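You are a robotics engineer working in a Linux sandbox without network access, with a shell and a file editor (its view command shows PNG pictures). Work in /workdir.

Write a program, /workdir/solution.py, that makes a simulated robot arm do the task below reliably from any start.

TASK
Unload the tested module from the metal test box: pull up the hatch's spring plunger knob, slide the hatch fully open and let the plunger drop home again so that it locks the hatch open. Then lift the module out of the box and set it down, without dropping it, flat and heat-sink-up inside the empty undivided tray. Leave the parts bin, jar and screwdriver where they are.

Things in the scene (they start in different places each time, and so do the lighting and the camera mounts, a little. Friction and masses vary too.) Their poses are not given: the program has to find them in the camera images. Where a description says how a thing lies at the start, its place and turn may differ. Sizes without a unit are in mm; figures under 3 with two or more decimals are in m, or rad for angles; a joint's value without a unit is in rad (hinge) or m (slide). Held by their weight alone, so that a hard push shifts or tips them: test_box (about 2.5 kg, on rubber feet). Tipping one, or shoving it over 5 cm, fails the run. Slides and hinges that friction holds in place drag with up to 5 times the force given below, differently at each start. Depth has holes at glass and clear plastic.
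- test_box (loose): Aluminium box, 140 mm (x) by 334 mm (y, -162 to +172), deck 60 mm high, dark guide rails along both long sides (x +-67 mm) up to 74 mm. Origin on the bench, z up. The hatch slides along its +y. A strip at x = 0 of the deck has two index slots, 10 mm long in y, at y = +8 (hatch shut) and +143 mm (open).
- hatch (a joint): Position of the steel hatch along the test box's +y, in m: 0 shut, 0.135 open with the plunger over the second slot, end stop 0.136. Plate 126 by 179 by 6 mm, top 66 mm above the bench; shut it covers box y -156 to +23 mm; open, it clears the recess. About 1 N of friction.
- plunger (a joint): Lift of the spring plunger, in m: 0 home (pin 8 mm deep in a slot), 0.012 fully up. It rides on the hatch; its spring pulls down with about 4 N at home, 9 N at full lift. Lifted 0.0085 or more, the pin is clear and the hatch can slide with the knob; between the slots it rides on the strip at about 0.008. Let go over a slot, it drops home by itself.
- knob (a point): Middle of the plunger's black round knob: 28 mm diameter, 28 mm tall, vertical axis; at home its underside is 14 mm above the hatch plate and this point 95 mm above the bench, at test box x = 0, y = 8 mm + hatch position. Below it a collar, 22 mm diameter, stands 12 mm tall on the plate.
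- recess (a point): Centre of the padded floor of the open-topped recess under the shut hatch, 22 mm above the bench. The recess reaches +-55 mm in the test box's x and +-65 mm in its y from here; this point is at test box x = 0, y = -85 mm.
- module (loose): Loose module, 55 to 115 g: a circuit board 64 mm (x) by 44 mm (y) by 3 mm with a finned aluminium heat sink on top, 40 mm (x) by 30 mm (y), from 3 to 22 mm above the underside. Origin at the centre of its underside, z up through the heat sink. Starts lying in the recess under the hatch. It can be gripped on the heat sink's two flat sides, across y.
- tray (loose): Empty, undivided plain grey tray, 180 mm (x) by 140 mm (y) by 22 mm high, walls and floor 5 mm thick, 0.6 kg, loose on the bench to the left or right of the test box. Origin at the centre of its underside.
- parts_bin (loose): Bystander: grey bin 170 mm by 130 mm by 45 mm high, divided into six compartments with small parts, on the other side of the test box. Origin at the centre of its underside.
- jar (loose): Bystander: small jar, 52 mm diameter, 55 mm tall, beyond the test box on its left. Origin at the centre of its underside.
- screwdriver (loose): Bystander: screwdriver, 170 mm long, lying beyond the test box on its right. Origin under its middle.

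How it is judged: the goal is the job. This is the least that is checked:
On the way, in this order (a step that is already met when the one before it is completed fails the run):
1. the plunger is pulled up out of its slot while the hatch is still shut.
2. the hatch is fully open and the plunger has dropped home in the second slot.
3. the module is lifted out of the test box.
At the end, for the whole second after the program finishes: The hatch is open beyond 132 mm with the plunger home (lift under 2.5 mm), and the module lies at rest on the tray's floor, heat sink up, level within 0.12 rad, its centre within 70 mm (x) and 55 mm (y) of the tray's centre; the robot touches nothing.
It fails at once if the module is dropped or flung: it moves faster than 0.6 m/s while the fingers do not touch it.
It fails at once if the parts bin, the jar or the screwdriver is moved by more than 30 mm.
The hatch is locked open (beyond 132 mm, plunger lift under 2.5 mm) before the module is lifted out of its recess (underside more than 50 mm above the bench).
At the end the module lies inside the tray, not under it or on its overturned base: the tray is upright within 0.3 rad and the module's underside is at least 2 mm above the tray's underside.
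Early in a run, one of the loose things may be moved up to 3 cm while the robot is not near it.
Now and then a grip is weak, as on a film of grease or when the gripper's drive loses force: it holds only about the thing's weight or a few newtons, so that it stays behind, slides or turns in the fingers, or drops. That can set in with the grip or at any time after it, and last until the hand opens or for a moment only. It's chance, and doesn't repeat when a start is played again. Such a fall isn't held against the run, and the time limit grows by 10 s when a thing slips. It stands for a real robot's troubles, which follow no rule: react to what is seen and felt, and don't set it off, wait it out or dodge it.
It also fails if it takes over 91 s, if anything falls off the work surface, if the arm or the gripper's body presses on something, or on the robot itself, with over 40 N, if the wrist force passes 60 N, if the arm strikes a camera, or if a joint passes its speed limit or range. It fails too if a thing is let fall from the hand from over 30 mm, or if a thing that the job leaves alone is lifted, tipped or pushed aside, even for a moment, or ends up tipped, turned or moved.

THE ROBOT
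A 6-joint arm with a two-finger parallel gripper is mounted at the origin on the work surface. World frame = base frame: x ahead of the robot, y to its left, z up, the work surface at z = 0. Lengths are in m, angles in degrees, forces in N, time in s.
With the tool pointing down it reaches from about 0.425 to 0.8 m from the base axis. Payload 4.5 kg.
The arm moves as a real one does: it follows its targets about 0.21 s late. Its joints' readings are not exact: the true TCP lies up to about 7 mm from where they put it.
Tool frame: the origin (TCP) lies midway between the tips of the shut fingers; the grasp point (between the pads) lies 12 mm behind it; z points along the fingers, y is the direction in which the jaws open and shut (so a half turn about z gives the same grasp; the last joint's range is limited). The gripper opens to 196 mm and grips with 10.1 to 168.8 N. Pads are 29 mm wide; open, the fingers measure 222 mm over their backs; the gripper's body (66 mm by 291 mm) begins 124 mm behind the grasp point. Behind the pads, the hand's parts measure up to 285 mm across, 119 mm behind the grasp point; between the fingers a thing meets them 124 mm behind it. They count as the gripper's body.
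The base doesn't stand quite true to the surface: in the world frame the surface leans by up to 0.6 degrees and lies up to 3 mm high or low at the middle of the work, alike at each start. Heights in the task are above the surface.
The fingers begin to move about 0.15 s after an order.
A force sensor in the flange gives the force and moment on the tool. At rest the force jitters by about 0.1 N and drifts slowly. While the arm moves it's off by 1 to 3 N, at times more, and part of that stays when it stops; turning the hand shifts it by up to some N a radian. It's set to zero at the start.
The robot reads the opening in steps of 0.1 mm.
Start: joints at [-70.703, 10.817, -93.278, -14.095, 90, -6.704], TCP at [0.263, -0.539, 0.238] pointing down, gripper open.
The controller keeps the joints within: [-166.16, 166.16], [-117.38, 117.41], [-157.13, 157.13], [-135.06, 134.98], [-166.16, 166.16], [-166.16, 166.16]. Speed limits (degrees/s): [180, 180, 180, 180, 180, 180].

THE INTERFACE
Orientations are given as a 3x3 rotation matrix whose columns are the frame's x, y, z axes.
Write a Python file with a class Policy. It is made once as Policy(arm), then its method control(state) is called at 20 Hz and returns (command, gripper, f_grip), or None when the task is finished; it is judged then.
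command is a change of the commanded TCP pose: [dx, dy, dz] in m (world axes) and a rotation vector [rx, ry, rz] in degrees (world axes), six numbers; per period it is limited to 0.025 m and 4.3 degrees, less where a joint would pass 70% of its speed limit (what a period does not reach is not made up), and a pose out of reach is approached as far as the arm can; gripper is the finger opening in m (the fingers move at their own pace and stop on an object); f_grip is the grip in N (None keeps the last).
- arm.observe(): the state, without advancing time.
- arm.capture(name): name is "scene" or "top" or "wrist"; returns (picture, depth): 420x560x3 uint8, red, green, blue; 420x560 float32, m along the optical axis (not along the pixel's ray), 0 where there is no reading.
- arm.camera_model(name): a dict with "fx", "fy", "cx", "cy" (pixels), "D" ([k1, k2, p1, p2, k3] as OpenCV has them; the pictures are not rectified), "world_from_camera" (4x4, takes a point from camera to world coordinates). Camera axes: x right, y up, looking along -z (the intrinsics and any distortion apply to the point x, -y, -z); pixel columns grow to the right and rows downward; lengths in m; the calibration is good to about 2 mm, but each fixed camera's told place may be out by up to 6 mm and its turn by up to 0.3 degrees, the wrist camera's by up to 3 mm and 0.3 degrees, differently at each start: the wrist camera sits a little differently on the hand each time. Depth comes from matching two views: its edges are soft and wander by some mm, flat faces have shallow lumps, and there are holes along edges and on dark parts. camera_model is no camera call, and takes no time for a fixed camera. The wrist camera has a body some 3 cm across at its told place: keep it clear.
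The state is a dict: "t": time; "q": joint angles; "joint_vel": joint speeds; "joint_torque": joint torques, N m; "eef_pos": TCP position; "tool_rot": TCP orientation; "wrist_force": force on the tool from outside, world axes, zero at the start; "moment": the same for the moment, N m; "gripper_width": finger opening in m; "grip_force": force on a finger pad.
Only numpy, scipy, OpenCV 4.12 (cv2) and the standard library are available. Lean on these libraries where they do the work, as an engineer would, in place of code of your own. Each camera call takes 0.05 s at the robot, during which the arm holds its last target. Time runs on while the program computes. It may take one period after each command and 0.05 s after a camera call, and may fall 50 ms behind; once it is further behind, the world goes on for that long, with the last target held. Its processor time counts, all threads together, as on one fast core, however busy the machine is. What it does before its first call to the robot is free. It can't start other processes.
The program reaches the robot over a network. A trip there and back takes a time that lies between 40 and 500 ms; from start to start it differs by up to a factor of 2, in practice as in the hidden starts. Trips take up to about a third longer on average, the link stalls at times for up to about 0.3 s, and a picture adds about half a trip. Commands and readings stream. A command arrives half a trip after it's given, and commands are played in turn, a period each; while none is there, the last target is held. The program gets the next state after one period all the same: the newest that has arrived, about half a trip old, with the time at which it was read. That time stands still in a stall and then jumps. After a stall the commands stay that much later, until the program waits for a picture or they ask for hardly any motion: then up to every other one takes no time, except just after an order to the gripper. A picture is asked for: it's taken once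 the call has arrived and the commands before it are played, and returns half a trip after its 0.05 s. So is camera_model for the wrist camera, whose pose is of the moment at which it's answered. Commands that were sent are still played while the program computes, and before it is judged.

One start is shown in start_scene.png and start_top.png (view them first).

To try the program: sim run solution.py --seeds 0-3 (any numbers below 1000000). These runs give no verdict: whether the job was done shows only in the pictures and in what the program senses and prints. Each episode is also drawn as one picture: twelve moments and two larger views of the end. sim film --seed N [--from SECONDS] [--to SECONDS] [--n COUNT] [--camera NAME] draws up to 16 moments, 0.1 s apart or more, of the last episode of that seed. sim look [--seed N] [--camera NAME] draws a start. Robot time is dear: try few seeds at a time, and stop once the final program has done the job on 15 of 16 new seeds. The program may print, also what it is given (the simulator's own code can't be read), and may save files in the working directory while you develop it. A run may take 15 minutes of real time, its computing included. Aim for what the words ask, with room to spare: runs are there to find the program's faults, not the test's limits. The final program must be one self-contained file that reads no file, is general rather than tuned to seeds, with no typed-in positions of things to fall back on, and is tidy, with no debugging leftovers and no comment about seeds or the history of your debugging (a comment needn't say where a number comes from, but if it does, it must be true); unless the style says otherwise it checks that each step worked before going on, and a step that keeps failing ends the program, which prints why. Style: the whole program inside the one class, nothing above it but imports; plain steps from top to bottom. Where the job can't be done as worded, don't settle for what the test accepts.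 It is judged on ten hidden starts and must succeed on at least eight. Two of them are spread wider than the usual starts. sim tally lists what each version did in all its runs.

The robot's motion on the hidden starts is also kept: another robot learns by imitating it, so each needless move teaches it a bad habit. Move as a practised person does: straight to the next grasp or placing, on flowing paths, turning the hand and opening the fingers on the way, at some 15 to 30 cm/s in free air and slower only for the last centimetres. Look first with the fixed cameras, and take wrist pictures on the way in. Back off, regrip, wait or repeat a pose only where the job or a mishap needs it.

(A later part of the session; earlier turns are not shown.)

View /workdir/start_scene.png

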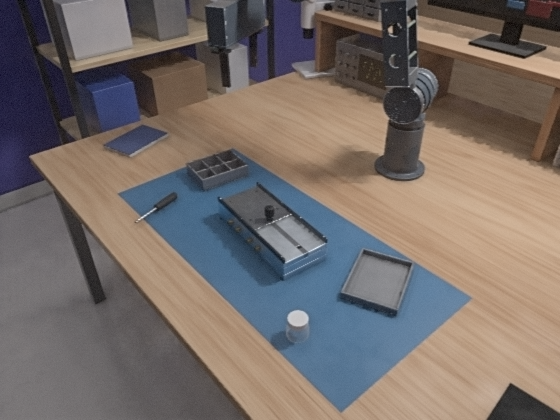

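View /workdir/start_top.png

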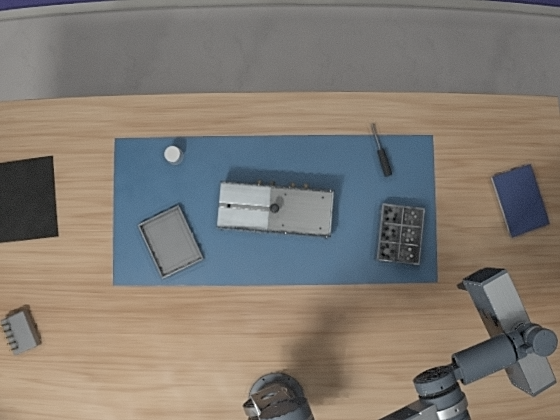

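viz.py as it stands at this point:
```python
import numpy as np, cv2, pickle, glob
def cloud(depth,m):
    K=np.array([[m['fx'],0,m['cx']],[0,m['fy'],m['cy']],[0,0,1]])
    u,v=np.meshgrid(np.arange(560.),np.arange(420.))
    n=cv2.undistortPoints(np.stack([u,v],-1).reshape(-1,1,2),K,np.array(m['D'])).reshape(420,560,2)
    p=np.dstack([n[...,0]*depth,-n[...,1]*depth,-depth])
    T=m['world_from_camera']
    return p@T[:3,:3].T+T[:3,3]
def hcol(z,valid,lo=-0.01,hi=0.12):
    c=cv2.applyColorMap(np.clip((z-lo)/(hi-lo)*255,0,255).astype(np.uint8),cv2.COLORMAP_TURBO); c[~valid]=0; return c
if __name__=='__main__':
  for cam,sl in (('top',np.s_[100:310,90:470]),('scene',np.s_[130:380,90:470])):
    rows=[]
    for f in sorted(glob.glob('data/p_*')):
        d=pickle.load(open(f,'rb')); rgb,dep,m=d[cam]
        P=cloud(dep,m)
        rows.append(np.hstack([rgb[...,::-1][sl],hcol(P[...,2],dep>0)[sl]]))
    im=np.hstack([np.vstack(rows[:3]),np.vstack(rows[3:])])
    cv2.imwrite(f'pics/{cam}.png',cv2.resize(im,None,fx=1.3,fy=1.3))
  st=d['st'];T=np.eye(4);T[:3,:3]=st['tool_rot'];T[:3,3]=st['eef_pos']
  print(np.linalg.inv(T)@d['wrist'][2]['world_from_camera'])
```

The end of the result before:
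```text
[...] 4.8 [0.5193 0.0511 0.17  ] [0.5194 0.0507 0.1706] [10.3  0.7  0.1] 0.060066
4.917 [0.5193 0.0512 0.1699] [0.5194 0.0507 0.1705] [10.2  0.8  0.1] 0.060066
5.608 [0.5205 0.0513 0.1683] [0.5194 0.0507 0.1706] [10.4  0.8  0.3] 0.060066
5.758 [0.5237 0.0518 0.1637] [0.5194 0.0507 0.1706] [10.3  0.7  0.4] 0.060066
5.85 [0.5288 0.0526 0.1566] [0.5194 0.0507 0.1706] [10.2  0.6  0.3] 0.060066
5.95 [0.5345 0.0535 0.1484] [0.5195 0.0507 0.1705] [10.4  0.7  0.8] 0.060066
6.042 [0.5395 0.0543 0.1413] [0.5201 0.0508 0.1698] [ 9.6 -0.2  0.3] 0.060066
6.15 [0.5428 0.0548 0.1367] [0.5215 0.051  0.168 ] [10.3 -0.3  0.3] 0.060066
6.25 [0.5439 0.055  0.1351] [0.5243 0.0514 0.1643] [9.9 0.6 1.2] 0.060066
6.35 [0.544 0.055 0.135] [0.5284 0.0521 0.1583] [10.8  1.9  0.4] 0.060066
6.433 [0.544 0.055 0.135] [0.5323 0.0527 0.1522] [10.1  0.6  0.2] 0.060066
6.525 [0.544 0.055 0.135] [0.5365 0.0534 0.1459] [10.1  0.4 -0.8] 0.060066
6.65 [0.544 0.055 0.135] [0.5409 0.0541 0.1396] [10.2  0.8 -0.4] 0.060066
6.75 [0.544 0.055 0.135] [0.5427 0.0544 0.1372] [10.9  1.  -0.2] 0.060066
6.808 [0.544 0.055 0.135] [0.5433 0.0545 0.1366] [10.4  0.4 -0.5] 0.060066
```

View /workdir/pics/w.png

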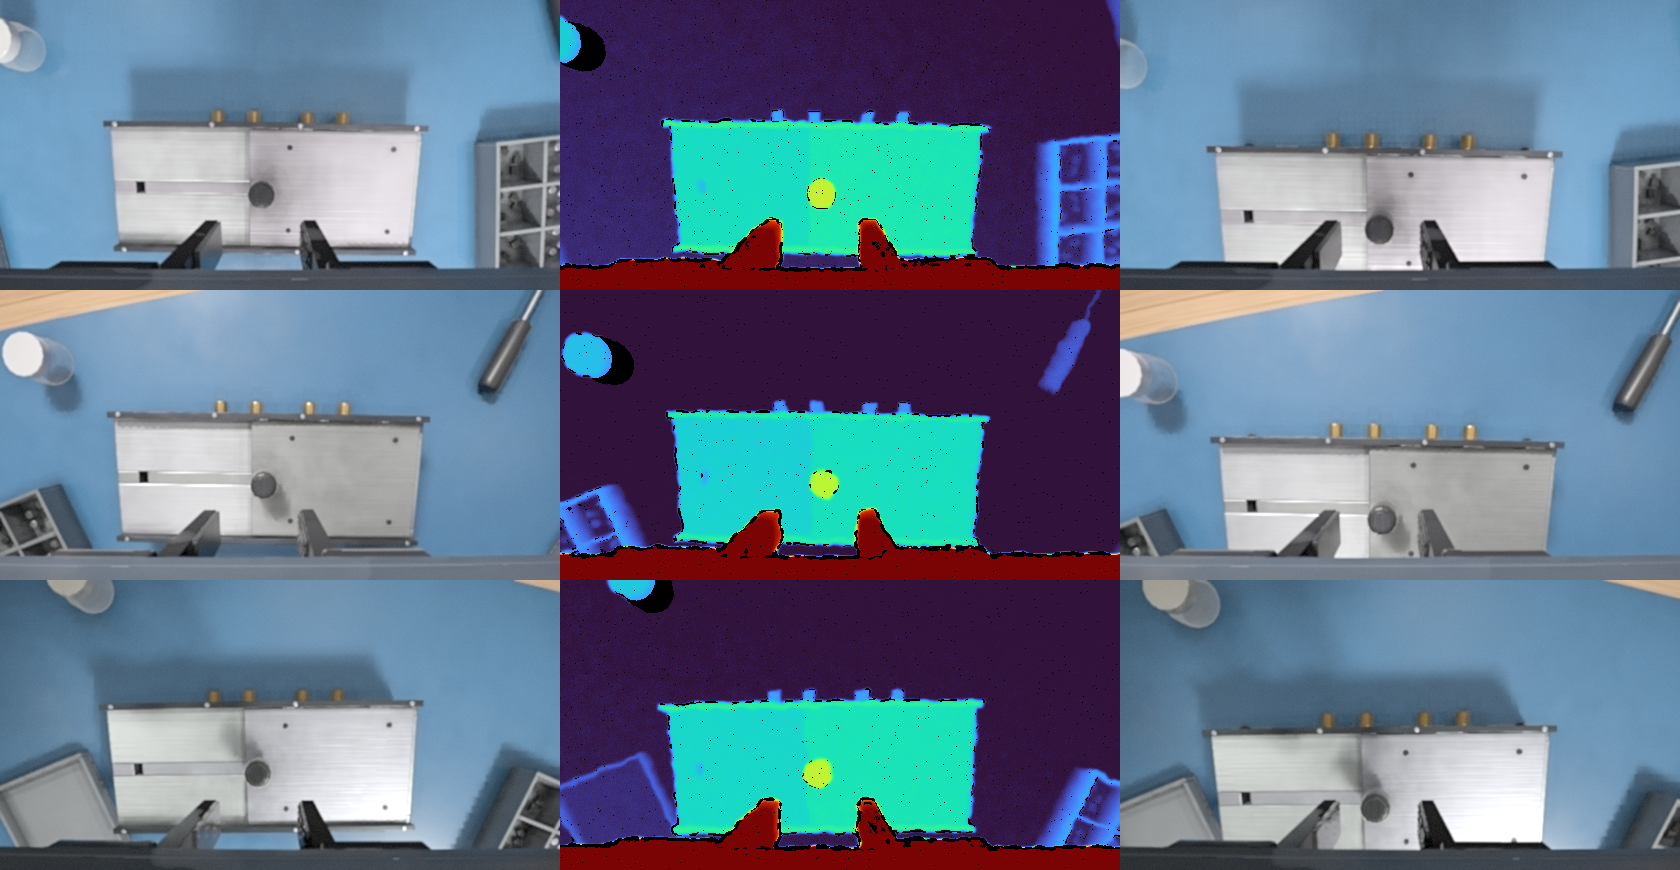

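```bash
cd /workdir; cat > v3.py <<'E'
from viz import *
np.set_printoptions(precision=2,suppress=True,linewidth=200)
ims=[]
for f in sorted(glob.glob('data/q_*')):
    log,pics=pickle.load(open(f,'rb'))
    print(f)
    for n,rgb,dep,m,o in pics[2:]:
        P=cloud(dep,m); Q=(P-o['eef_pos'])@o['tool_rot']; z=P[...,2]; v=dep>0
        mk=(v&(z>.095)&(z<.125)).astype(np.uint8); mk=cv2.morphologyEx(mk,cv2.MORPH_CLOSE,np.ones((3,3)));mk=cv2.morphologyEx(mk,cv2.MORPH_OPEN,np.ones((7,7)))
        k=P[(mk>0)&v]; kc=k.mean(0); kz=np.median(k[:,2])
        t=P[v&(abs(z)<.012)]; pl=np.linalg.lstsq(np.c_[t[:,:2]-kc[:2],np.ones(len(t))],t[:,2],rcond=None)[0]
        B=(P-kc)@o['tool_rot']
        h=np.median(z[v&(abs(B[...,0])<.04)&(B[...,1]>.02)&(B[...,1]<.05)])
        g=cv2.cvtColor(rgb,cv2.COLOR_RGB2GRAY).astype(float)
        T=m['world_from_camera']; R=cloud(np.ones_like(dep),m)-T[:3,3]; D=T[:3,3]+R*((kz-.049+pl[1]*.135-T[2,3])/R[...,2:])
        Bd=(D-kc)@o['tool_rot']; w=(abs(Bd[...,0])<.015)&(abs(Bd[...,1]+.135)<.015); s=w&(g<.6*np.median(g[w]))
        sl=D[s].mean(0)-kc
        rail=P[v&(B[...,0]>.05)&(B[...,0]<.09)&(z-pl[1]*(P[...,1]-kc[1])>kz-.039)&(z<kz-.025)&(abs(B[...,1])<.15)]
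        a=np.polyfit(rail[:,1],rail[:,0],1)
        print('knob',kc*1e3,round(kz*1e3,1),'hatch',round(h*1e3,1),'plane',pl*1e3,'slot',round(np.hypot(*sl[:2])*1e3,1),np.degrees(np.arctan2(-sl[0],sl[1])).round(2),'rail',-np.degrees(np.arctan(a[0])).round(2))
        for sg in (-1,1):
            F=Q[v&(Q[...,2]<.005)&(Q[...,2]>-.03)&(sg*Q[...,1]>0)&(abs(Q[...,0])<.03)]
            print('   finger',len(F),np.median(F,0)*1e3,np.percentile(F[:,1],[5,95])*1e3,np.percentile(F[:,0],[95])*1e3,np.percentile(F[:,2],[95])*1e3)
    ims.append(np.hstack([cv2.resize(x[195:280,150:370],None,fx=4,fy=4,interpolation=cv2.INTER_CUBIC) for x in (rgb[...,::-1],hcol(-Q[...,2],v,-.04,.1))]))
cv2.imwrite('pics/w.png',np.vstack(ims))
E
python3 v3.py
```

View /workdir/pics/w.png

View /workdir/pics/film_9_8.png

```text
data/q_1799188721685.pkl
knob [559.83  18.04 108.62] 110.0 hatch 355.1 plane [-15.66   5.12   3.9 ] slot 135.6 -3.35 rail -4.07
   finger 307 [  7.75 -31.3  -19.26] [-44.35 -30.  ] [14.33] [-0.57]
   finger 199 [ 12.74  33.17 -18.7 ] [29.78 46.78] [15.43] [1.51]
knob [558.53  15.28 108.95] 110.5 hatch 354.9 plane [-15.11   5.41   4.24] slot 135.2 -3.62 rail -4.31
   finger 322 [  8.2  -30.97 -18.53] [-45.89 -29.84] [13.61] [-1.6]
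   finger 204 [ 12.66  34.15 -17.89] [30.18 49.85] [15.43] [1.76]
knob [558.74  15.41 108.6 ] 110.2 hatch 320.0 plane [-14.63   6.03   3.9 ] slot 135.2 -3.61 rail -4.41
   finger 356 [  6.76 -30.63 -18.7 ] [-66.77 -29.21] [13.84] [1.09]
   finger 210 [ 11.66  33.19 -18.62] [30.16 72.59] [14.94] [0.09]
data/q_1799188722102.pkl
knob [585.29  31.7  105.07] 106.0 hatch 355.7 plane [-15.59   5.07  -1.43] slot 135.5 -8.68 rail -9.39
   finger 410 [  7.23 -33.03 -18.01] [-53.33 -31.77] [13.83] [-1.7]
   finger 222 [ 12.88  33.57 -17.98] [28.29 44.8 ] [14.75] [1.16]
knob [584.    28.14 105.03] 106.1 hatch 355.5 plane [-14.94   5.14  -1.1 ] slot 136.1 -8.75 rail -9.63
   finger 396 [  6.53 -32.47 -18.7 ] [-52.19 -30.38] [13.85] [-1.14]
   finger 230 [ 12.69  34.08 -18.4 ] [28.5  45.94] [14.19] [0.27]
knob [584.58  28.06 105.08] 106.3 hatch 320.8 plane [-14.5    4.33  -1.15] slot 136.0 -8.51 rail -9.26
   finger 426 [  7.   -32.28 -17.02] [-50.17 -31.11] [14.19] [-0.36]
   finger 257 [ 12.97  34.53 -17.41] [28.52 88.47] [14.9] [-0.25]
data/q_1799188722963.pkl
knob [542.85  62.83 107.25] 108.5 hatch 355.1 plane [-18.75   1.64   2.44] slot 135.5 10.35 rail 9.94
   finger 347 [  9.34 -33.14 -17.94] [-47.02 -31.63] [14.49] [0.41]
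   finger 186 [ 13.49  33.48 -18.84] [28.62 48.83] [15.13] [1.25]
knob [541.81  59.92 107.36] 108.8 hatch 355.0 plane [-18.43   1.69   2.84] slot 135.1 10.2 rail 9.51
   finger 365 [  8.03 -32.91 -18.29] [-46.54 -31.61] [14.1] [-0.55]
   finger 179 [ 12.32  33.44 -18.56] [29.09 47.36] [14.22] [-0.17]
knob [543.52  59.83 106.94] 108.4 hatch 319.9 plane [-16.38   1.86   2.38] slot 136.0 10.54 rail 9.54
   finger 342 [  8.07 -32.5  -17.87] [-46.84 -31.04] [13.47] [-1.1]
   finger 200 [ 12.63  33.47 -16.69] [29.29 44.91] [14.29] [0.62]
```

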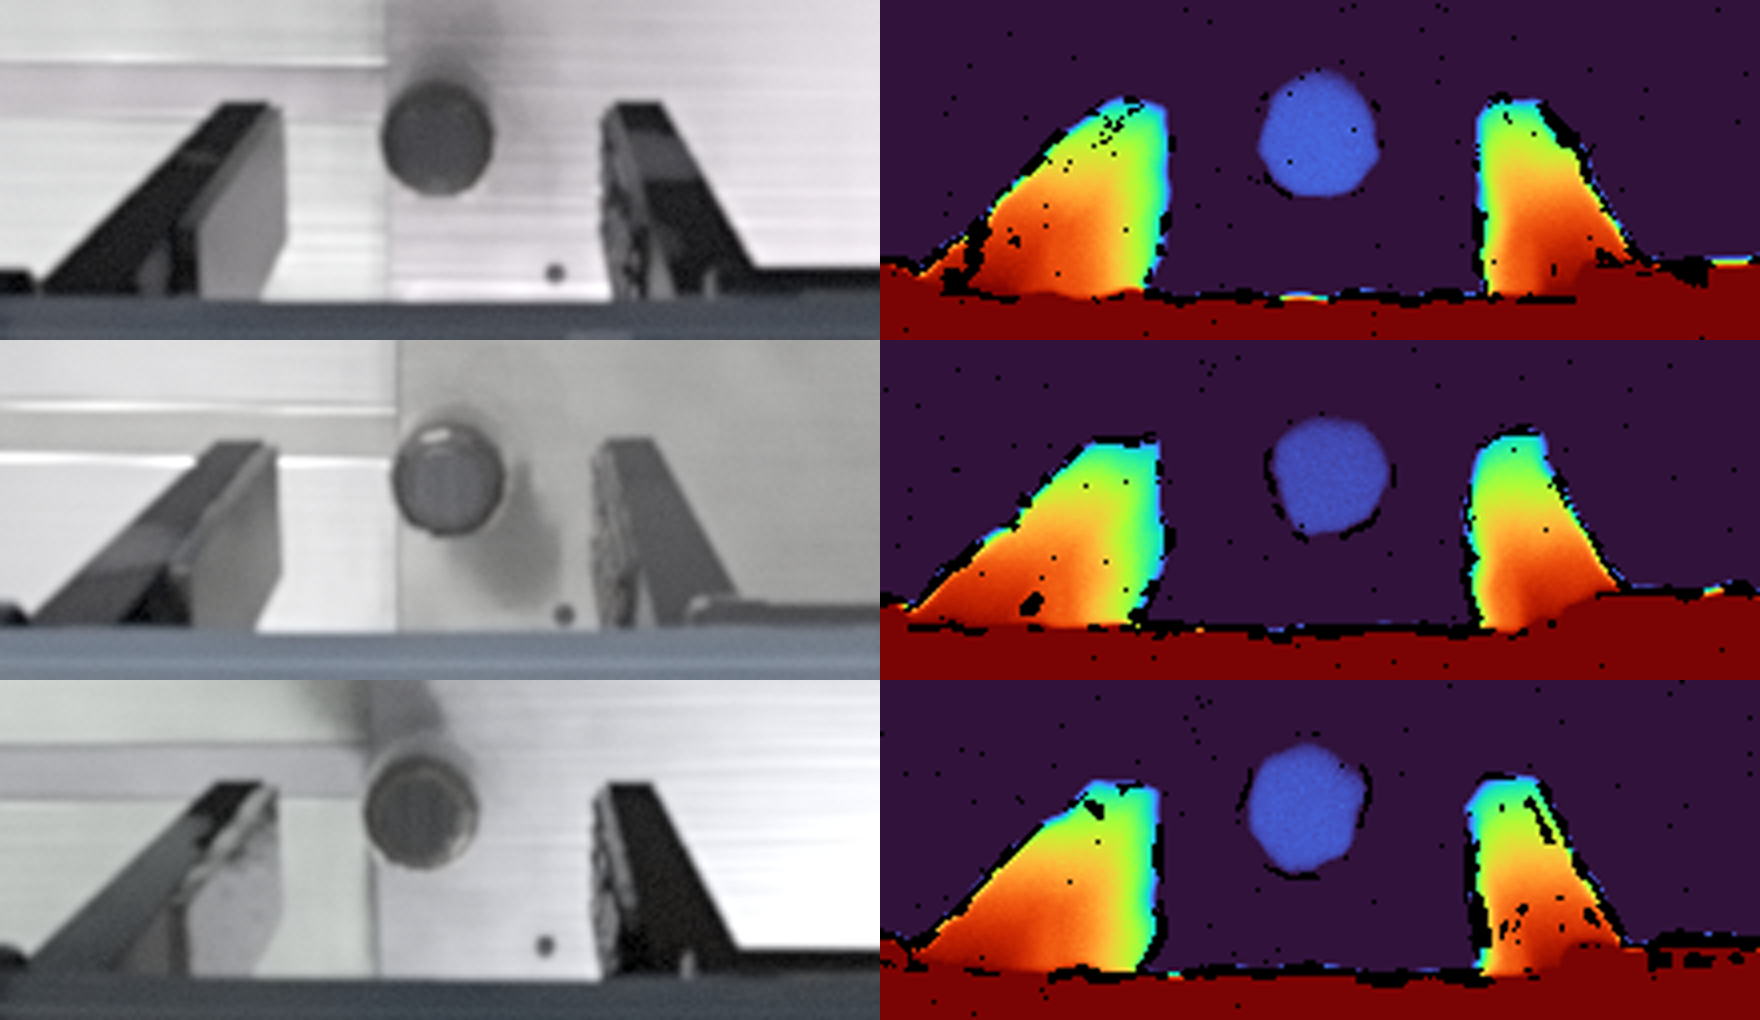

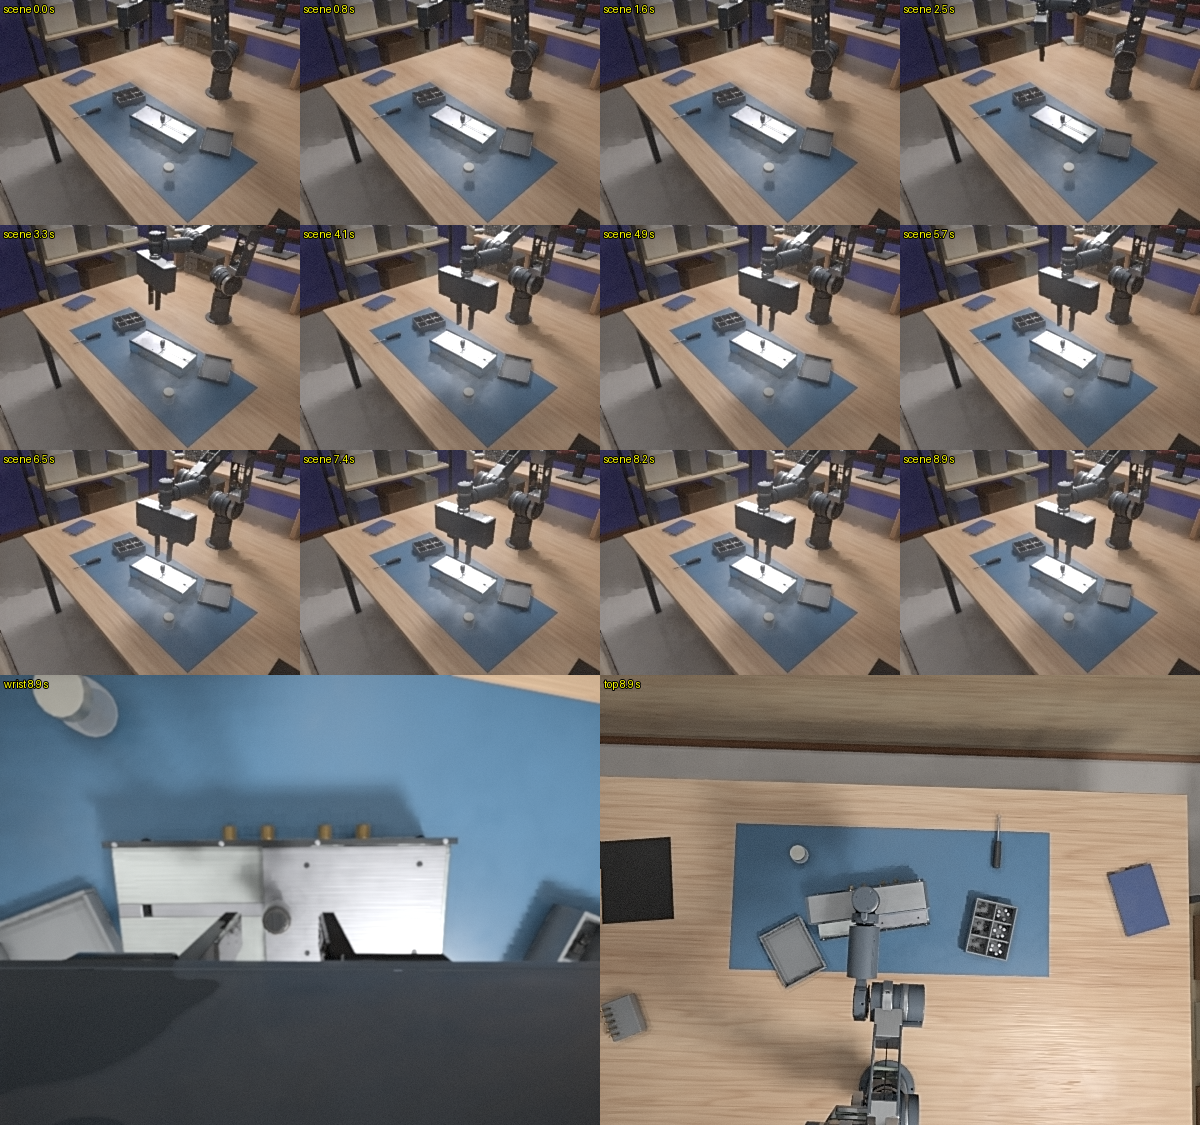

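```bash
cd /workdir; cat > solution.py <<'E'
import cv2
import numpy as np
from scipy import ndimage
from scipy.interpolate import BSpline
from scipy.spatial.transform import Rotation


class Policy:
    PERIOD = 0.05
    UP = np.array([0.0, 0.0, 1.0])

    def __init__(self, arm):
        self.arm = arm
        self.steps = self.job()

    def control(self, state):
        self.state = state
        try:
            return next(self.steps), self.opening, self.grip
        except StopIteration:
            return None

    def job(self):
        self.set_up()
        self.take_picture("top")
        self.find_box_from_above()
        self.opening = 0.06
        yield from self.move([self.in_box(-0.025, 0.008, 0.165)], self.box_yaw)
        yield from self.look()
        self.find_box()
        knob, hatch, lift = self.find_knob()
        yield from self.move([knob + 0.025 * self.UP, knob - 0.024 * self.UP], self.box_yaw, slow_end=0.02)
        yield from self.hold(12)
        self.opening, self.grip = 0.0, 30.0
        yield from self.hold(20)
        yield from self.move([self.pos + 0.011 * self.UP], speed=0.03)
        yield from self.hold(14)
        yield from self.move([self.pos + 0.136 * self.turn(self.box_yaw)[:, 1]], speed=0.1, slow_end=0.01)
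        yield from self.hold(16)
        yield from self.move([self.pos + 0.001 * self.turn(self.box_yaw)[:, 1]], speed=0.1)
        yield from self.hold(10)
        self.opening = 0.06
        yield from self.hold(6)
        yield from self.move([self.pos + 0.065 * self.UP, self.in_box(-0.025, -0.06, 0.16)])
        yield from self.look()
        self.find_box()
        knob, hatch, lift = self.find_knob()
        self.take_picture("top")

    def set_up(self):
        self.cameras = {name: self.arm.camera_model(name) for name in ("top", "wrist")}
        state = self.arm.observe()
        self.pos = state["eef_pos"].copy()
        self.yaw = np.arctan2(state["tool_rot"][1, 0], state["tool_rot"][0, 0])
        self.opening, self.grip = state["gripper_width"], None
        self.mount = np.linalg.inv(self.tool_pose(state)) @ self.cameras["wrist"]["world_from_camera"]
        pixels = np.dstack(np.meshgrid(np.arange(560.0), np.arange(420.0))).reshape(-1, 1, 2)
        for camera in self.cameras.values():
            camera["K"] = np.array([[camera["fx"], 0, camera["cx"]], [0, camera["fy"], camera["cy"]], [0, 0, 1]])
            flat = cv2.undistortPoints(pixels, camera["K"], np.asarray(camera["D"])).reshape(420, 560, 2)
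            camera["rays"] = np.dstack([flat[..., 0], -flat[..., 1], -np.ones((420, 560))])
        self.cal = False

    def take_picture(self, name):
        self.picture, depth = self.arm.capture(name)
        self.state = self.arm.observe()
        camera = self.cameras[name]
        local = camera["rays"] * np.where(depth > 0, depth, np.nan)[..., None]
        pose = camera["world_from_camera"]
        if name == "wrist":
            if not self.cal:
                self.cal = True
                x, y, z = (local[depth > 0] @ self.mount[:3, :3].T + self.mount[:3, 3]).T
                pads = y[(abs(x) < 0.03) & (z > -0.03) & (z < 0.005) & (abs(y) < 0.05)]
                off = (np.percentile(pads[pads < 0], 95) + np.percentile(pads[pads > 0], 5)) / 2
                print("off", off)
                self.mount[1, 3] -= off
            pose = self.tool_pose(self.state) @ self.mount
        self.points = local @ pose[:3, :3].T + pose[:3, 3]
        sample = self.points[::4, ::4].reshape(-1, 3)
        sample = sample[(abs(sample[:, 2]) < 0.03) & (np.hypot(sample[:, 0], sample[:, 1]) < 0.95)]
        basis = np.c_[sample[:, :2], np.ones(len(sample))]
        self.bench = np.array([0, 0, np.median(sample[:, 2])])
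        for band in (0.012, 0.006, 0.004, 0.003):
            near = abs(basis @ self.bench - sample[:, 2]) < band
            self.bench = np.linalg.lstsq(basis[near], sample[near, 2], rcond=None)[0]
        self.heights = self.points[..., 2] - self.points[..., :2] @ self.bench[:2] - self.bench[2]

    def look(self):
        yield from self.hold(6)
        self.take_picture("wrist")
        self.pos = self.state["eef_pos"].copy()

    def blobs(self, mask, thinnest):
        solid = cv2.morphologyEx(mask.astype(np.uint8), cv2.MORPH_CLOSE, np.ones((3, 3)))
        solid = cv2.morphologyEx(solid, cv2.MORPH_OPEN, cv2.getStructuringElement(cv2.MORPH_ELLIPSE, (thinnest, thinnest)))
        count, labels = cv2.connectedComponents(solid)
        for label in range(1, count):
            blob = (labels == label) & mask
            if blob.sum() < 30:
                continue
            centre, size, angle = cv2.minAreaRect(self.points[blob][:, :2].astype(np.float32))
            yield blob, np.array(centre), np.sort(size), np.radians(angle + 90 * (size[0] < size[1]))

    def find_box_from_above(self):
        for blob, centre, size, along in self.blobs((self.heights > 0.045) & (self.heights < 0.125), 7):
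            if np.allclose(size, (0.140, 0.334), atol=0.03):
                self.box_yaw = along % np.pi - np.pi / 2
                self.box = np.r_[centre, 0] - self.turn(self.box_yaw) @ [0, 0.005, 0]
                print("top box", self.box, np.degrees(self.box_yaw))

    def find_box(self):
        x, y, _ = np.moveaxis((self.points - self.box) @ self.turn(self.box_yaw), -1, 0)
        rail = (abs(self.heights - 0.074) < 0.006) & (abs(x - 0.067) < 0.045) & (abs(y) < 0.14)
        dx, dy, px, py = cv2.fitLine(self.points[rail][:, :2].astype(np.float32), cv2.DIST_L1, 0, 1e-5, 1e-4).ravel()
        self.box_yaw = np.arctan2(dy, dx) % np.pi - np.pi / 2
        print("rail", np.degrees(self.box_yaw))

    def find_knob(self):
        for blob, centre, size, _ in self.blobs((self.heights > 0.1) & (self.heights < 0.128), 9):
            if np.allclose(size, 0.028, atol=0.008):
                knob = np.r_[self.points[blob][:, :2].mean(0), np.median(self.points[blob][:, 2])]
                print("knob", knob, centre, size, np.median(self.heights[blob]))
                return knob, 0, 0

    def move(self, via, yaw=None, speed=0.28, slow_end=0.0, stop=None):
        controls = np.array([self.pos, *via])
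        degree = min(2, len(via))
        knots = np.r_[[0] * degree, np.linspace(0, 1, len(controls) - degree + 1), [1] * degree]
        path = BSpline(knots, controls, degree)(np.linspace(0, 1, 400))
        s = np.r_[0, np.cumsum(np.linalg.norm(np.diff(path, axis=0), axis=1))]
        left = s[-1] - s
        v = np.minimum(speed, np.sqrt(2 * 0.6 * np.minimum(s, left)))
        v = np.minimum(v, np.sqrt(0.05 ** 2 + 2 * 0.6 * np.maximum(left - slow_end, 0)))
        t = np.r_[0, np.cumsum(2 * np.diff(s) / (v[1:] + v[:-1]))]
        start_yaw, swing = self.yaw, 0.0 if yaw is None else yaw - self.yaw
        for now in np.linspace(0, t[-1], int(t[-1] / self.PERIOD) + 2)[1:]:
            pos = np.array([np.interp(now, t, axis) for axis in path.T])
            share = min(1.0, now / t[-1] / 0.85)
            angle = start_yaw + swing * share ** 2 * (3 - 2 * share)
            command = np.r_[pos - self.pos, 0, 0, np.degrees(angle - self.yaw)]
            self.pos, self.yaw = pos, angle
            yield command

    def hold(self, periods):
        for _ in range(periods):
            yield np.zeros(6)

    def in_box(self, x, y, z):
        return self.box + self.turn(self.box_yaw) @ [x, y, z]

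    @staticmethod
    def turn(yaw):
        return Rotation.from_euler("z", yaw).as_matrix()

    @staticmethod
    def tool_pose(state):
        return np.block([[state["tool_rot"], state["eef_pos"][:, None]], [np.array([0, 0, 0, 1.0])]])
E
cat > wrap.txt <<'E'

import pickle as _pk, time as _tm, traceback as _tb
_P=Policy
class _Arm:
    def __init__(s,a): s.a=a; s.pics=[]; s.models={}
    def observe(s): return s.a.observe()
    def camera_model(s,n):
        m=s.a.camera_model(n); s.models[n]=(dict(m),s.a.observe()); return m
    def capture(s,n):
        r=s.a.capture(n); s.pics.append((n,r[0],r[1],s.a.observe())); return r
class Policy(_P):
    def __init__(s,arm):
        s._log=[]; s._name='data/r_%d.pkl'%(_tm.time()*1e6%1e11); print('log',s._name)
        np.set_printoptions(precision=4,suppress=True,linewidth=200,legacy='1.25')
        for n in dir(_P):
            if n.startswith(('find_','check_')):
                def w(*a,_f=getattr(s,n),_n=n,**k):
                    t=_tm.process_time(); r=_f(*a,**k)
                    print('%.2f'%s.state['t'],_n,np.hstack(r) if isinstance(r,tuple) else r,np.r_[s.box,np.degrees(s.box_yaw)] if 'box' in _n else '','cpu %.2f'%(_tm.process_time()-t)); return r
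                setattr(s,n,w)
        super().__init__(_Arm(arm))
    def control(s,st):
        try: r=super().control(st)
        except Exception: print(_tb.format_exc()); r=None
        g=s.steps; ph=[]
        while g is not None and getattr(g,'gi_frame',None): ph.append('%s:%d'%(g.gi_code.co_name,g.gi_frame.f_lineno)); g=g.gi_yieldfrom
        s._log.append((st,s.pos.copy(),s.opening,' '.join(ph)))
        if r is None or st['t']>88: _pk.dump((s._log,s.arm.pics,s.arm.models),open(s._name,'wb'))
        return r
E
cat > go.sh <<'E'
#!/bin/bash
cat solution.py wrap.txt $2 > dev.py; sim run dev.py --seeds $1 | tee -a runs.log
E
chmod +x go.sh; ./go.sh 0-2
cat > tr.py <<'E'
import sys,pickle,re,numpy as np
def load(seed):
    f=re.findall(r'seed %s: .*?log (\S+)'%seed,open('runs.log').read(),re.S)[-1]
    return pickle.load(open(f,'rb'))
if __name__=='__main__':
    np.set_printoptions(precision=1,suppress=True,linewidth=200,floatmode='fixed')
    log,_,_=load(sys.argv[1]); a,b,k=float(sys.argv[2]),float(sys.argv[3]),int(sys.argv[4])
    L=[l for l in log if a<=l[0]['t']<=b]; R=L[len(L)//2][0]['tool_rot']@np.diag([1,-1,-1])
    y=np.arctan2(R[1,0],R[0,0]); R=np.array([[np.cos(y),-np.sin(y),0],[np.sin(y),np.cos(y),0],[0,0,1]])
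    for st,p,w,ph in L[::k]: print('%.2f'%st['t'],p@R*1e3,st['eef_pos']@R*1e3,st['wrist_force']@R,'%.0f %.1f %.1f'%(w*1e3,st['gripper_width']*1e3,st['grip_force']),ph)
E
python3 tr.py 0 5.5 13 2
```

```text
seed 0: ran (15.47 s)
  peaks (forces smoothed over 0.04 s; joint_speed as a share of its limit): {'wrist_N': 11.79, 'joint_speed': 0.18}
  printed:
    log data/r_14333278518.pkl
    top box [0.6225 0.0329 0.    ] -16.353767395019535
    0.62 find_box_from_above None [  0.6225   0.0329   0.     -16.3538] cpu 0.01
    off 0.00042599663266053994
    rail -16.639618
    4.36 find_box None [  0.6225   0.0329   0.     -16.6396] cpu 0.02
    knob [0.6181 0.0367 0.108 ] [0.6173 0.0369] [0.0241 0.0245] 0.10731212495975648
    4.36 find_knob [0.6181 0.0367 0.108  0.     0.    ]  cpu 0.01
    rail -16.513546
    13.61 find_box None [  0.6225   0.0329   0.     -16.5135] cpu 0.02
    knob [0.6544 0.1607 0.1088] [0.6544 0.1636] [0.0257 0.0263] 0.10699152151150353
    13.61 find_knob [0.6544 0.1607 0.1088 0.     0.    ]  cpu 0.00
seed 1: ran (15.48 s)
  peaks (forces smoothed over 0.04 s; joint_speed as a share of its limit): {'wrist_N': 11.58, 'joint_speed': 0.17}
  printed:
    log data/r_14333278503.pkl
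    top box [0.6775 0.0402 0.    ] 14.888623237609867
    0.56 find_box_from_above None [ 0.6775  0.0402  0.     14.8886] cpu 0.00
    off -0.0021793820616385837
    rail 15.317553
    4.33 find_box None [ 0.6775  0.0402  0.     15.3176] cpu 0.02
    knob [0.6804 0.036  0.1041] [0.6795 0.0356] [0.0252 0.0264] 0.1082190940581382
    4.33 find_knob [0.6804 0.036  0.1041 0.     0.    ]  cpu 0.00
    rail 15.666295
    13.57 find_box None [ 0.6775  0.0402  0.     15.6663] cpu 0.01
    knob [0.6421 0.1627 0.1051] [0.6398 0.1661] [0.0243 0.0276] 0.107613116843602
    13.57 find_knob [0.6421 0.1627 0.1051 0.     0.    ]  cpu 0.00
seed 2: ran (14.65 s)
  peaks (forces smoothed over 0.04 s; joint_speed as a share of its limit): {'wrist_N': 11.65, 'joint_speed': 0.2}
  printed:
    log data/r_14333278471.pkl
    top box [ 0.4627 -0.0848  0.    ] -13.908477783203125
    0.61 find_box_from_above None [  0.4627  -0.0848   0.     -13.9085] cpu 0.01
    off 0.00032041161959764364
    rail -14.332967
    3.62 find_box None [  0.4627  -0.0848   0.     -14.333 ] cpu 0.01
    knob [ 0.4551 -0.078   0.1054] [ 0.4541 -0.0781] [0.0244 0.0258] 0.10791993241259469
    3.62 find_knob [ 0.4551 -0.078   0.1054  0.      0.    ]  cpu 0.01
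    rail -14.420857
    12.82 find_box None [  0.4627  -0.0848   0.     -14.4209] cpu 0.02
    knob [0.4864 0.0491 0.1057] [0.4859 0.0525] [0.0267 0.0268] 0.10766961050269969
    12.82 find_knob [0.4864 0.0491 0.1057 0.     0.    ]  cpu 0.01
seed 0 drawn, picture: /workdir/pics/film_12_0.png
seed 1 drawn, picture: /workdir/pics/film_12_1.png
seed 2 drawn, picture: /workdir/pics/film_12_2.png
3 run
5.51 [581.5 212.7  84.0] [579.8 213.7 107.5] [-8.2 -5.0 -0.7] 60 60.1 0.0 job:33 hold:147
5.62 [581.5 212.7  84.0] [580.7 213.5 101.5] [-9.1 -4.3  0.3] 60 60.1 0.0 job:33 hold:147
5.69 [581.5 212.7  84.0] [581.1 213.4  97.6] [-8.1 -5.0  0.2] 60 60.1 0.0 job:33 hold:147
5.79 [581.5 212.7  84.0] [581.4 213.2  92.6] [-7.9 -4.5  0.1] 60 60.1 0.0 job:33 hold:147
5.90 [581.5 212.7  84.0] [581.3 213.1  87.8] [-8.0 -5.4  0.0] 60 60.1 0.0 job:33 hold:147
5.99 [581.5 212.7  84.0] [581.4 213.1  85.6] [-8.1 -3.9 -0.1] 60 60.1 0.0 job:33 hold:147
6.11 [581.5 212.7  84.0] [581.5 213.1  84.5] [-8.5 -3.8 -0.4] 0 60.1 0.0 job:35 hold:147
6.16 [581.5 212.7  84.0] [581.5 213.1  84.4] [-8.5 -3.8 -0.5] 0 60.1 0.0 job:35 hold:147
6.32 [581.5 212.7  84.0] [581.5 213.1  84.1] [-8.2 -4.0 -0.5] 0 60.1 0.0 job:35 hold:147
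6.42 [581.5 212.7  84.0] [581.5 213.1  84.0] [-8.2 -3.9 -0.5] 0 60.1 0.0 job:35 hold:147
6.50 [581.5 212.7  84.0] [581.5 213.1  84.0] [-8.1 -3.8 -0.2] 0 60.1 0.0 job:35 hold:147
6.62 [581.5 212.7  84.0] [581.5 213.1  84.0] [-8.2 -3.8 -0.2] 0 44.6 0.0 job:35 hold:147
6.72 [581.5 212.7  84.0] [581.6 212.8  83.9] [-10.2  -3.6   0.9] 0 27.3 30.1 job:35 hold:147
6.81 [581.5 212.7  84.0] [581.6 212.8  83.9] [-9.0 -3.8  1.1] 0 27.3 30.0 job:35 hold:147
6.90 [581.5 212.7  84.0] [581.6 212.8  83.9] [-9.3 -3.9  1.3] 0 27.3 30.0 job:35 hold:147
7.01 [581.5 212.7  84.0] [581.5 212.8  83.9] [-9.1 -3.8  1.2] 0 27.3 30.0 job:35 hold:147
7.11 [581.5 212.7  86.1] [581.5 212.8  83.9] [-9.4 -3.6  1.0] 0 27.3 30.0 job:36 move:143
7.17 [581.5 212.7  88.8] [581.6 212.8  83.9] [-9.2 -3.7  1.2] 0 27.3 30.0 job:36 move:143
7.31 [581.5 212.7  91.6] [581.6 212.8  83.9] [-9.1 -3.6  1.0] 0 27.3 30.0 job:36 move:143
7.42 [581.5 212.7  94.4] [581.6 212.8  83.9] [-9.3 -3.7  0.9] 0 27.3 30.0 job:36 move:143
7.51 [581.5 212.7  95.0] [581.5 212.8  83.9] [-8.9 -3.4  1.5] 0 27.3 30.0 job:37 hold:147
7.61 [581.5 212.7  95.0] [581.2 212.7  84.4] [-0.7 -2.1 -6.3] 0 27.3 30.0 job:37 hold:147
7.72 [581.5 212.7  95.0] [581.2 212.7  86.7] [-1.0 -2.6 -6.7] 0 27.3 30.0 job:37 hold:147
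7.82 [581.5 212.7  95.0] [581.2 212.7  89.2] [-0.5 -2.9 -7.1] 0 27.3 30.0 job:37 hold:147
7.92 [581.5 212.7  95.0] [581.2 212.7  91.4] [-0.5 -2.1 -7.4] 0 27.3 30.0 job:37 hold:147
7.96 [581.5 212.7  95.0] [581.2 212.7  92.0] [-0.6 -3.2 -8.0] 0 27.3 30.0 job:37 hold:147
8.10 [581.5 212.7  95.0] [581.2 212.7  92.9] [ 0.5 -2.2 -8.1] 0 27.3 30.0 job:37 hold:147
8.22 [581.5 213.4  95.0] [581.2 212.7  93.2] [ 0.4 -2.6 -8.2] 0 27.3 30.0 job:38 move:143
8.32 [581.5 219.1  95.0] [581.2 212.7  93.2] [ 0.4 -2.5 -8.2] 0 27.3 30.0 job:38 move:143
8.40 [581.5 228.7  95.0] [581.2 212.7  93.3] [ 0.4 -2.8 -8.2] 0 27.3 30.0 job:38 move:143
8.48 [581.4 238.4  95.0] [581.2 212.7  93.3] [ 0.5 -2.7 -8.2] 0 27.3 30.0 job:38 move:143
8.58 [581.4 248.2  95.0] [581.2 212.7  93.3] [ 0.3 -2.6 -8.3] 0 27.3 30.0 job:38 move:143
8.69 [581.4 257.9  95.0] [581.3 212.8  93.4] [-1.1 -6.0 -8.4] 0 27.3 30.0 job:38 move:143
8.76 [581.4 267.6  95.0] [581.3 213.4  93.7] [-1.8 -8.2 -8.6] 0 27.3 30.0 job:38 move:143
8.90 [581.4 277.3  95.0] [581.4 221.6  93.9] [-2.8 -9.1 -8.9] 0 27.3 30.0 job:38 move:143
9.03 [581.4 287.1  95.0] [581.4 232.2  93.9] [-3.3 -9.0 -8.3] 0 27.3 30.0 job:38 move:143
9.11 [581.4 296.8  95.0] [581.4 239.9  93.8] [-3.2 -8.4 -8.8] 0 27.3 30.0 job:38 move:143
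9.22 [581.4 306.5  95.0] [581.5 249.8  93.9] [-3.3 -8.9 -8.8] 0 27.3 30.0 job:38 move:143
9.32 [581.4 316.3  95.0] [581.5 259.3  93.8] [-2.8 -7.5 -8.3] 0 27.3 30.0 job:38 move:143
9.41 [581.4 326.0  95.0] [581.5 268.0  93.8] [-3.6 -8.6 -7.6] 0 27.3 30.0 job:38 move:143
9.45 [581.4 335.4  95.0] [581.5 272.1  93.8] [-2.7 -8.0 -7.8] 0 27.3 30.0 job:38 move:143
9.62 [581.4 341.0  95.0] [581.6 288.2  93.7] [-1.4 -8.0 -8.0] 0 27.3 30.0 job:38 move:143
9.72 [581.4 345.9  95.0] [581.6 297.8  93.7] [-3.0 -8.4 -9.0] 0 27.3 30.0 job:38 move:143
9.82 [581.3 348.7  95.0] [581.7 307.5  93.7] [-2.1 -7.5 -8.1] 0 27.3 30.0 job:38 move:143
9.90 [581.3 348.7  95.0] [581.7 315.6  93.7] [-3.4 -7.9 -7.9] 0 27.3 30.0 job:39 hold:147
9.99 [581.3 348.7  95.0] [581.7 324.2  93.7] [-3.7 -7.2 -8.9] 0 27.3 30.0 job:39 hold:147
10.11 [581.3 348.7  95.0] [581.8 333.2  93.7] [-2.3 -7.0 -7.4] 0 27.3 30.0 job:39 hold:147
10.22 [581.3 348.7  95.0] [581.8 339.5  93.7] [-2.4 -7.6 -8.6] 0 27.3 30.0 job:39 hold:147
10.30 [581.3 348.7  95.0] [581.8 342.9  93.7] [-1.4 -7.3 -7.8] 0 27.3 30.0 job:39 hold:147
10.38 [581.3 348.7  95.0] [581.8 344.7  93.7] [-2.2 -7.2 -8.0] 0 27.3 30.0 job:39 hold:147
10.47 [581.3 348.7  95.0] [581.8 345.7  93.7] [-1.7 -6.4 -8.2] 0 27.3 30.0 job:39 hold:147
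10.61 [581.3 348.7  95.0] [581.8 346.2  93.7] [-2.1 -7.1 -8.1] 0 27.3 30.0 job:39 hold:147
10.69 [581.3 349.7  95.0] [581.8 346.3  93.7] [-2.0 -6.9 -7.9] 0 27.3 30.0 job:40 move:143
10.80 [581.3 349.7  95.0] [581.8 346.4  93.7] [-2.1 -7.0 -8.0] 0 27.3 30.0 job:41 hold:147
10.91 [581.3 349.7  95.0] [581.8 346.4  93.7] [-1.9 -6.9 -7.8] 0 27.3 30.0 job:41 hold:147
11.01 [581.3 349.7  95.0] [581.8 346.4  93.7] [-2.1 -7.0 -7.9] 0 27.3 30.0 job:41 hold:147
11.12 [581.3 349.7  95.0] [581.8 346.6  93.7] [-2.5 -7.7 -8.2] 0 27.3 30.0 job:41 hold:147
11.22 [581.3 349.7  95.0] [581.8 347.0  93.7] [-2.7 -7.3 -8.8] 0 27.3 30.0 job:41 hold:147
11.29 [581.3 349.7  95.0] [581.8 347.2  93.7] [-2.8 -7.7 -8.6] 60 27.3 30.0 job:43 hold:147
11.40 [581.3 349.7  95.0] [581.8 347.3  93.7] [-2.7 -7.6 -8.3] 60 27.3 30.0 job:43 hold:147
11.51 [581.3 349.7  95.0] [581.8 347.4  93.7] [-2.7 -7.5 -8.7] 60 27.3 30.0 job:43 hold:147
11.61 [581.3 349.6  97.9] [581.8 347.4  93.7] [-2.8 -7.5 -8.6] 60 27.3 30.0 job:44 move:143
11.72 [581.2 348.0 106.4] [581.8 347.4  93.7] [-2.7 -7.4 -8.6] 60 27.3 30.0 job:44 move:143
11.82 [580.5 341.2 119.1] [581.5 348.8  94.1] [-8.4 -4.5 -0.7] 60 39.3 0.0 job:44 move:143
11.92 [579.0 325.9 132.2] [581.4 349.4  94.4] [-7.5 -4.4 -0.7] 60 56.4 0.0 job:44 move:143
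12.01 [576.8 302.6 142.9] [581.3 349.7  94.5] [-7.4 -4.7 -1.4] 60 59.5 0.0 job:44 move:143
12.10 [574.2 276.2 150.0] [580.9 349.6  95.8] [-7.9 -4.7 -2.0] 60 59.9 0.0 job:44 move:143
12.22 [571.6 249.2 154.5] [580.4 348.7 103.0] [-8.6 -3.6 -1.3] 60 59.9 0.0 job:44 move:143
12.31 [568.9 222.0 157.4] [580.4 344.9 112.0] [-8.0 -2.3 -1.0] 60 60.1 0.0 job:44 move:143
12.41 [566.4 196.3 159.0] [580.4 335.2 123.8] [-8.9 -1.7 -1.4] 60 60.1 0.0 job:44 move:143
12.50 [564.5 176.2 159.7] [579.4 319.9 134.2] [-8.4 -1.5 -0.3] 60 60.1 0.0 job:44 move:143
12.53 [563.1 161.8 159.9] [578.9 313.1 137.6] [-9.0 -0.8  0.4] 60 60.1 0.0 job:44 move:143
12.65 [562.2 153.1 160.0] [576.6 285.7 147.4] [-7.8 -3.0  0.5] 60 60.1 0.0 job:44 move:143
12.82 [561.9 150.2 160.0] [572.4 242.2 155.7] [-8.6 -4.9  0.1] 60 60.1 0.0 job:44 move:143
12.89 [561.9 150.2 160.0] [570.2 222.5 157.6] [-8.6 -5.4 -0.5] 60 60.1 0.0 job:45 look:90 hold:147
13.00 [561.9 150.2 160.0] [567.6 197.2 159.5] [-7.6 -5.2  0.6] 60 60.1 0.0 job:45 look:90 hold:147
```

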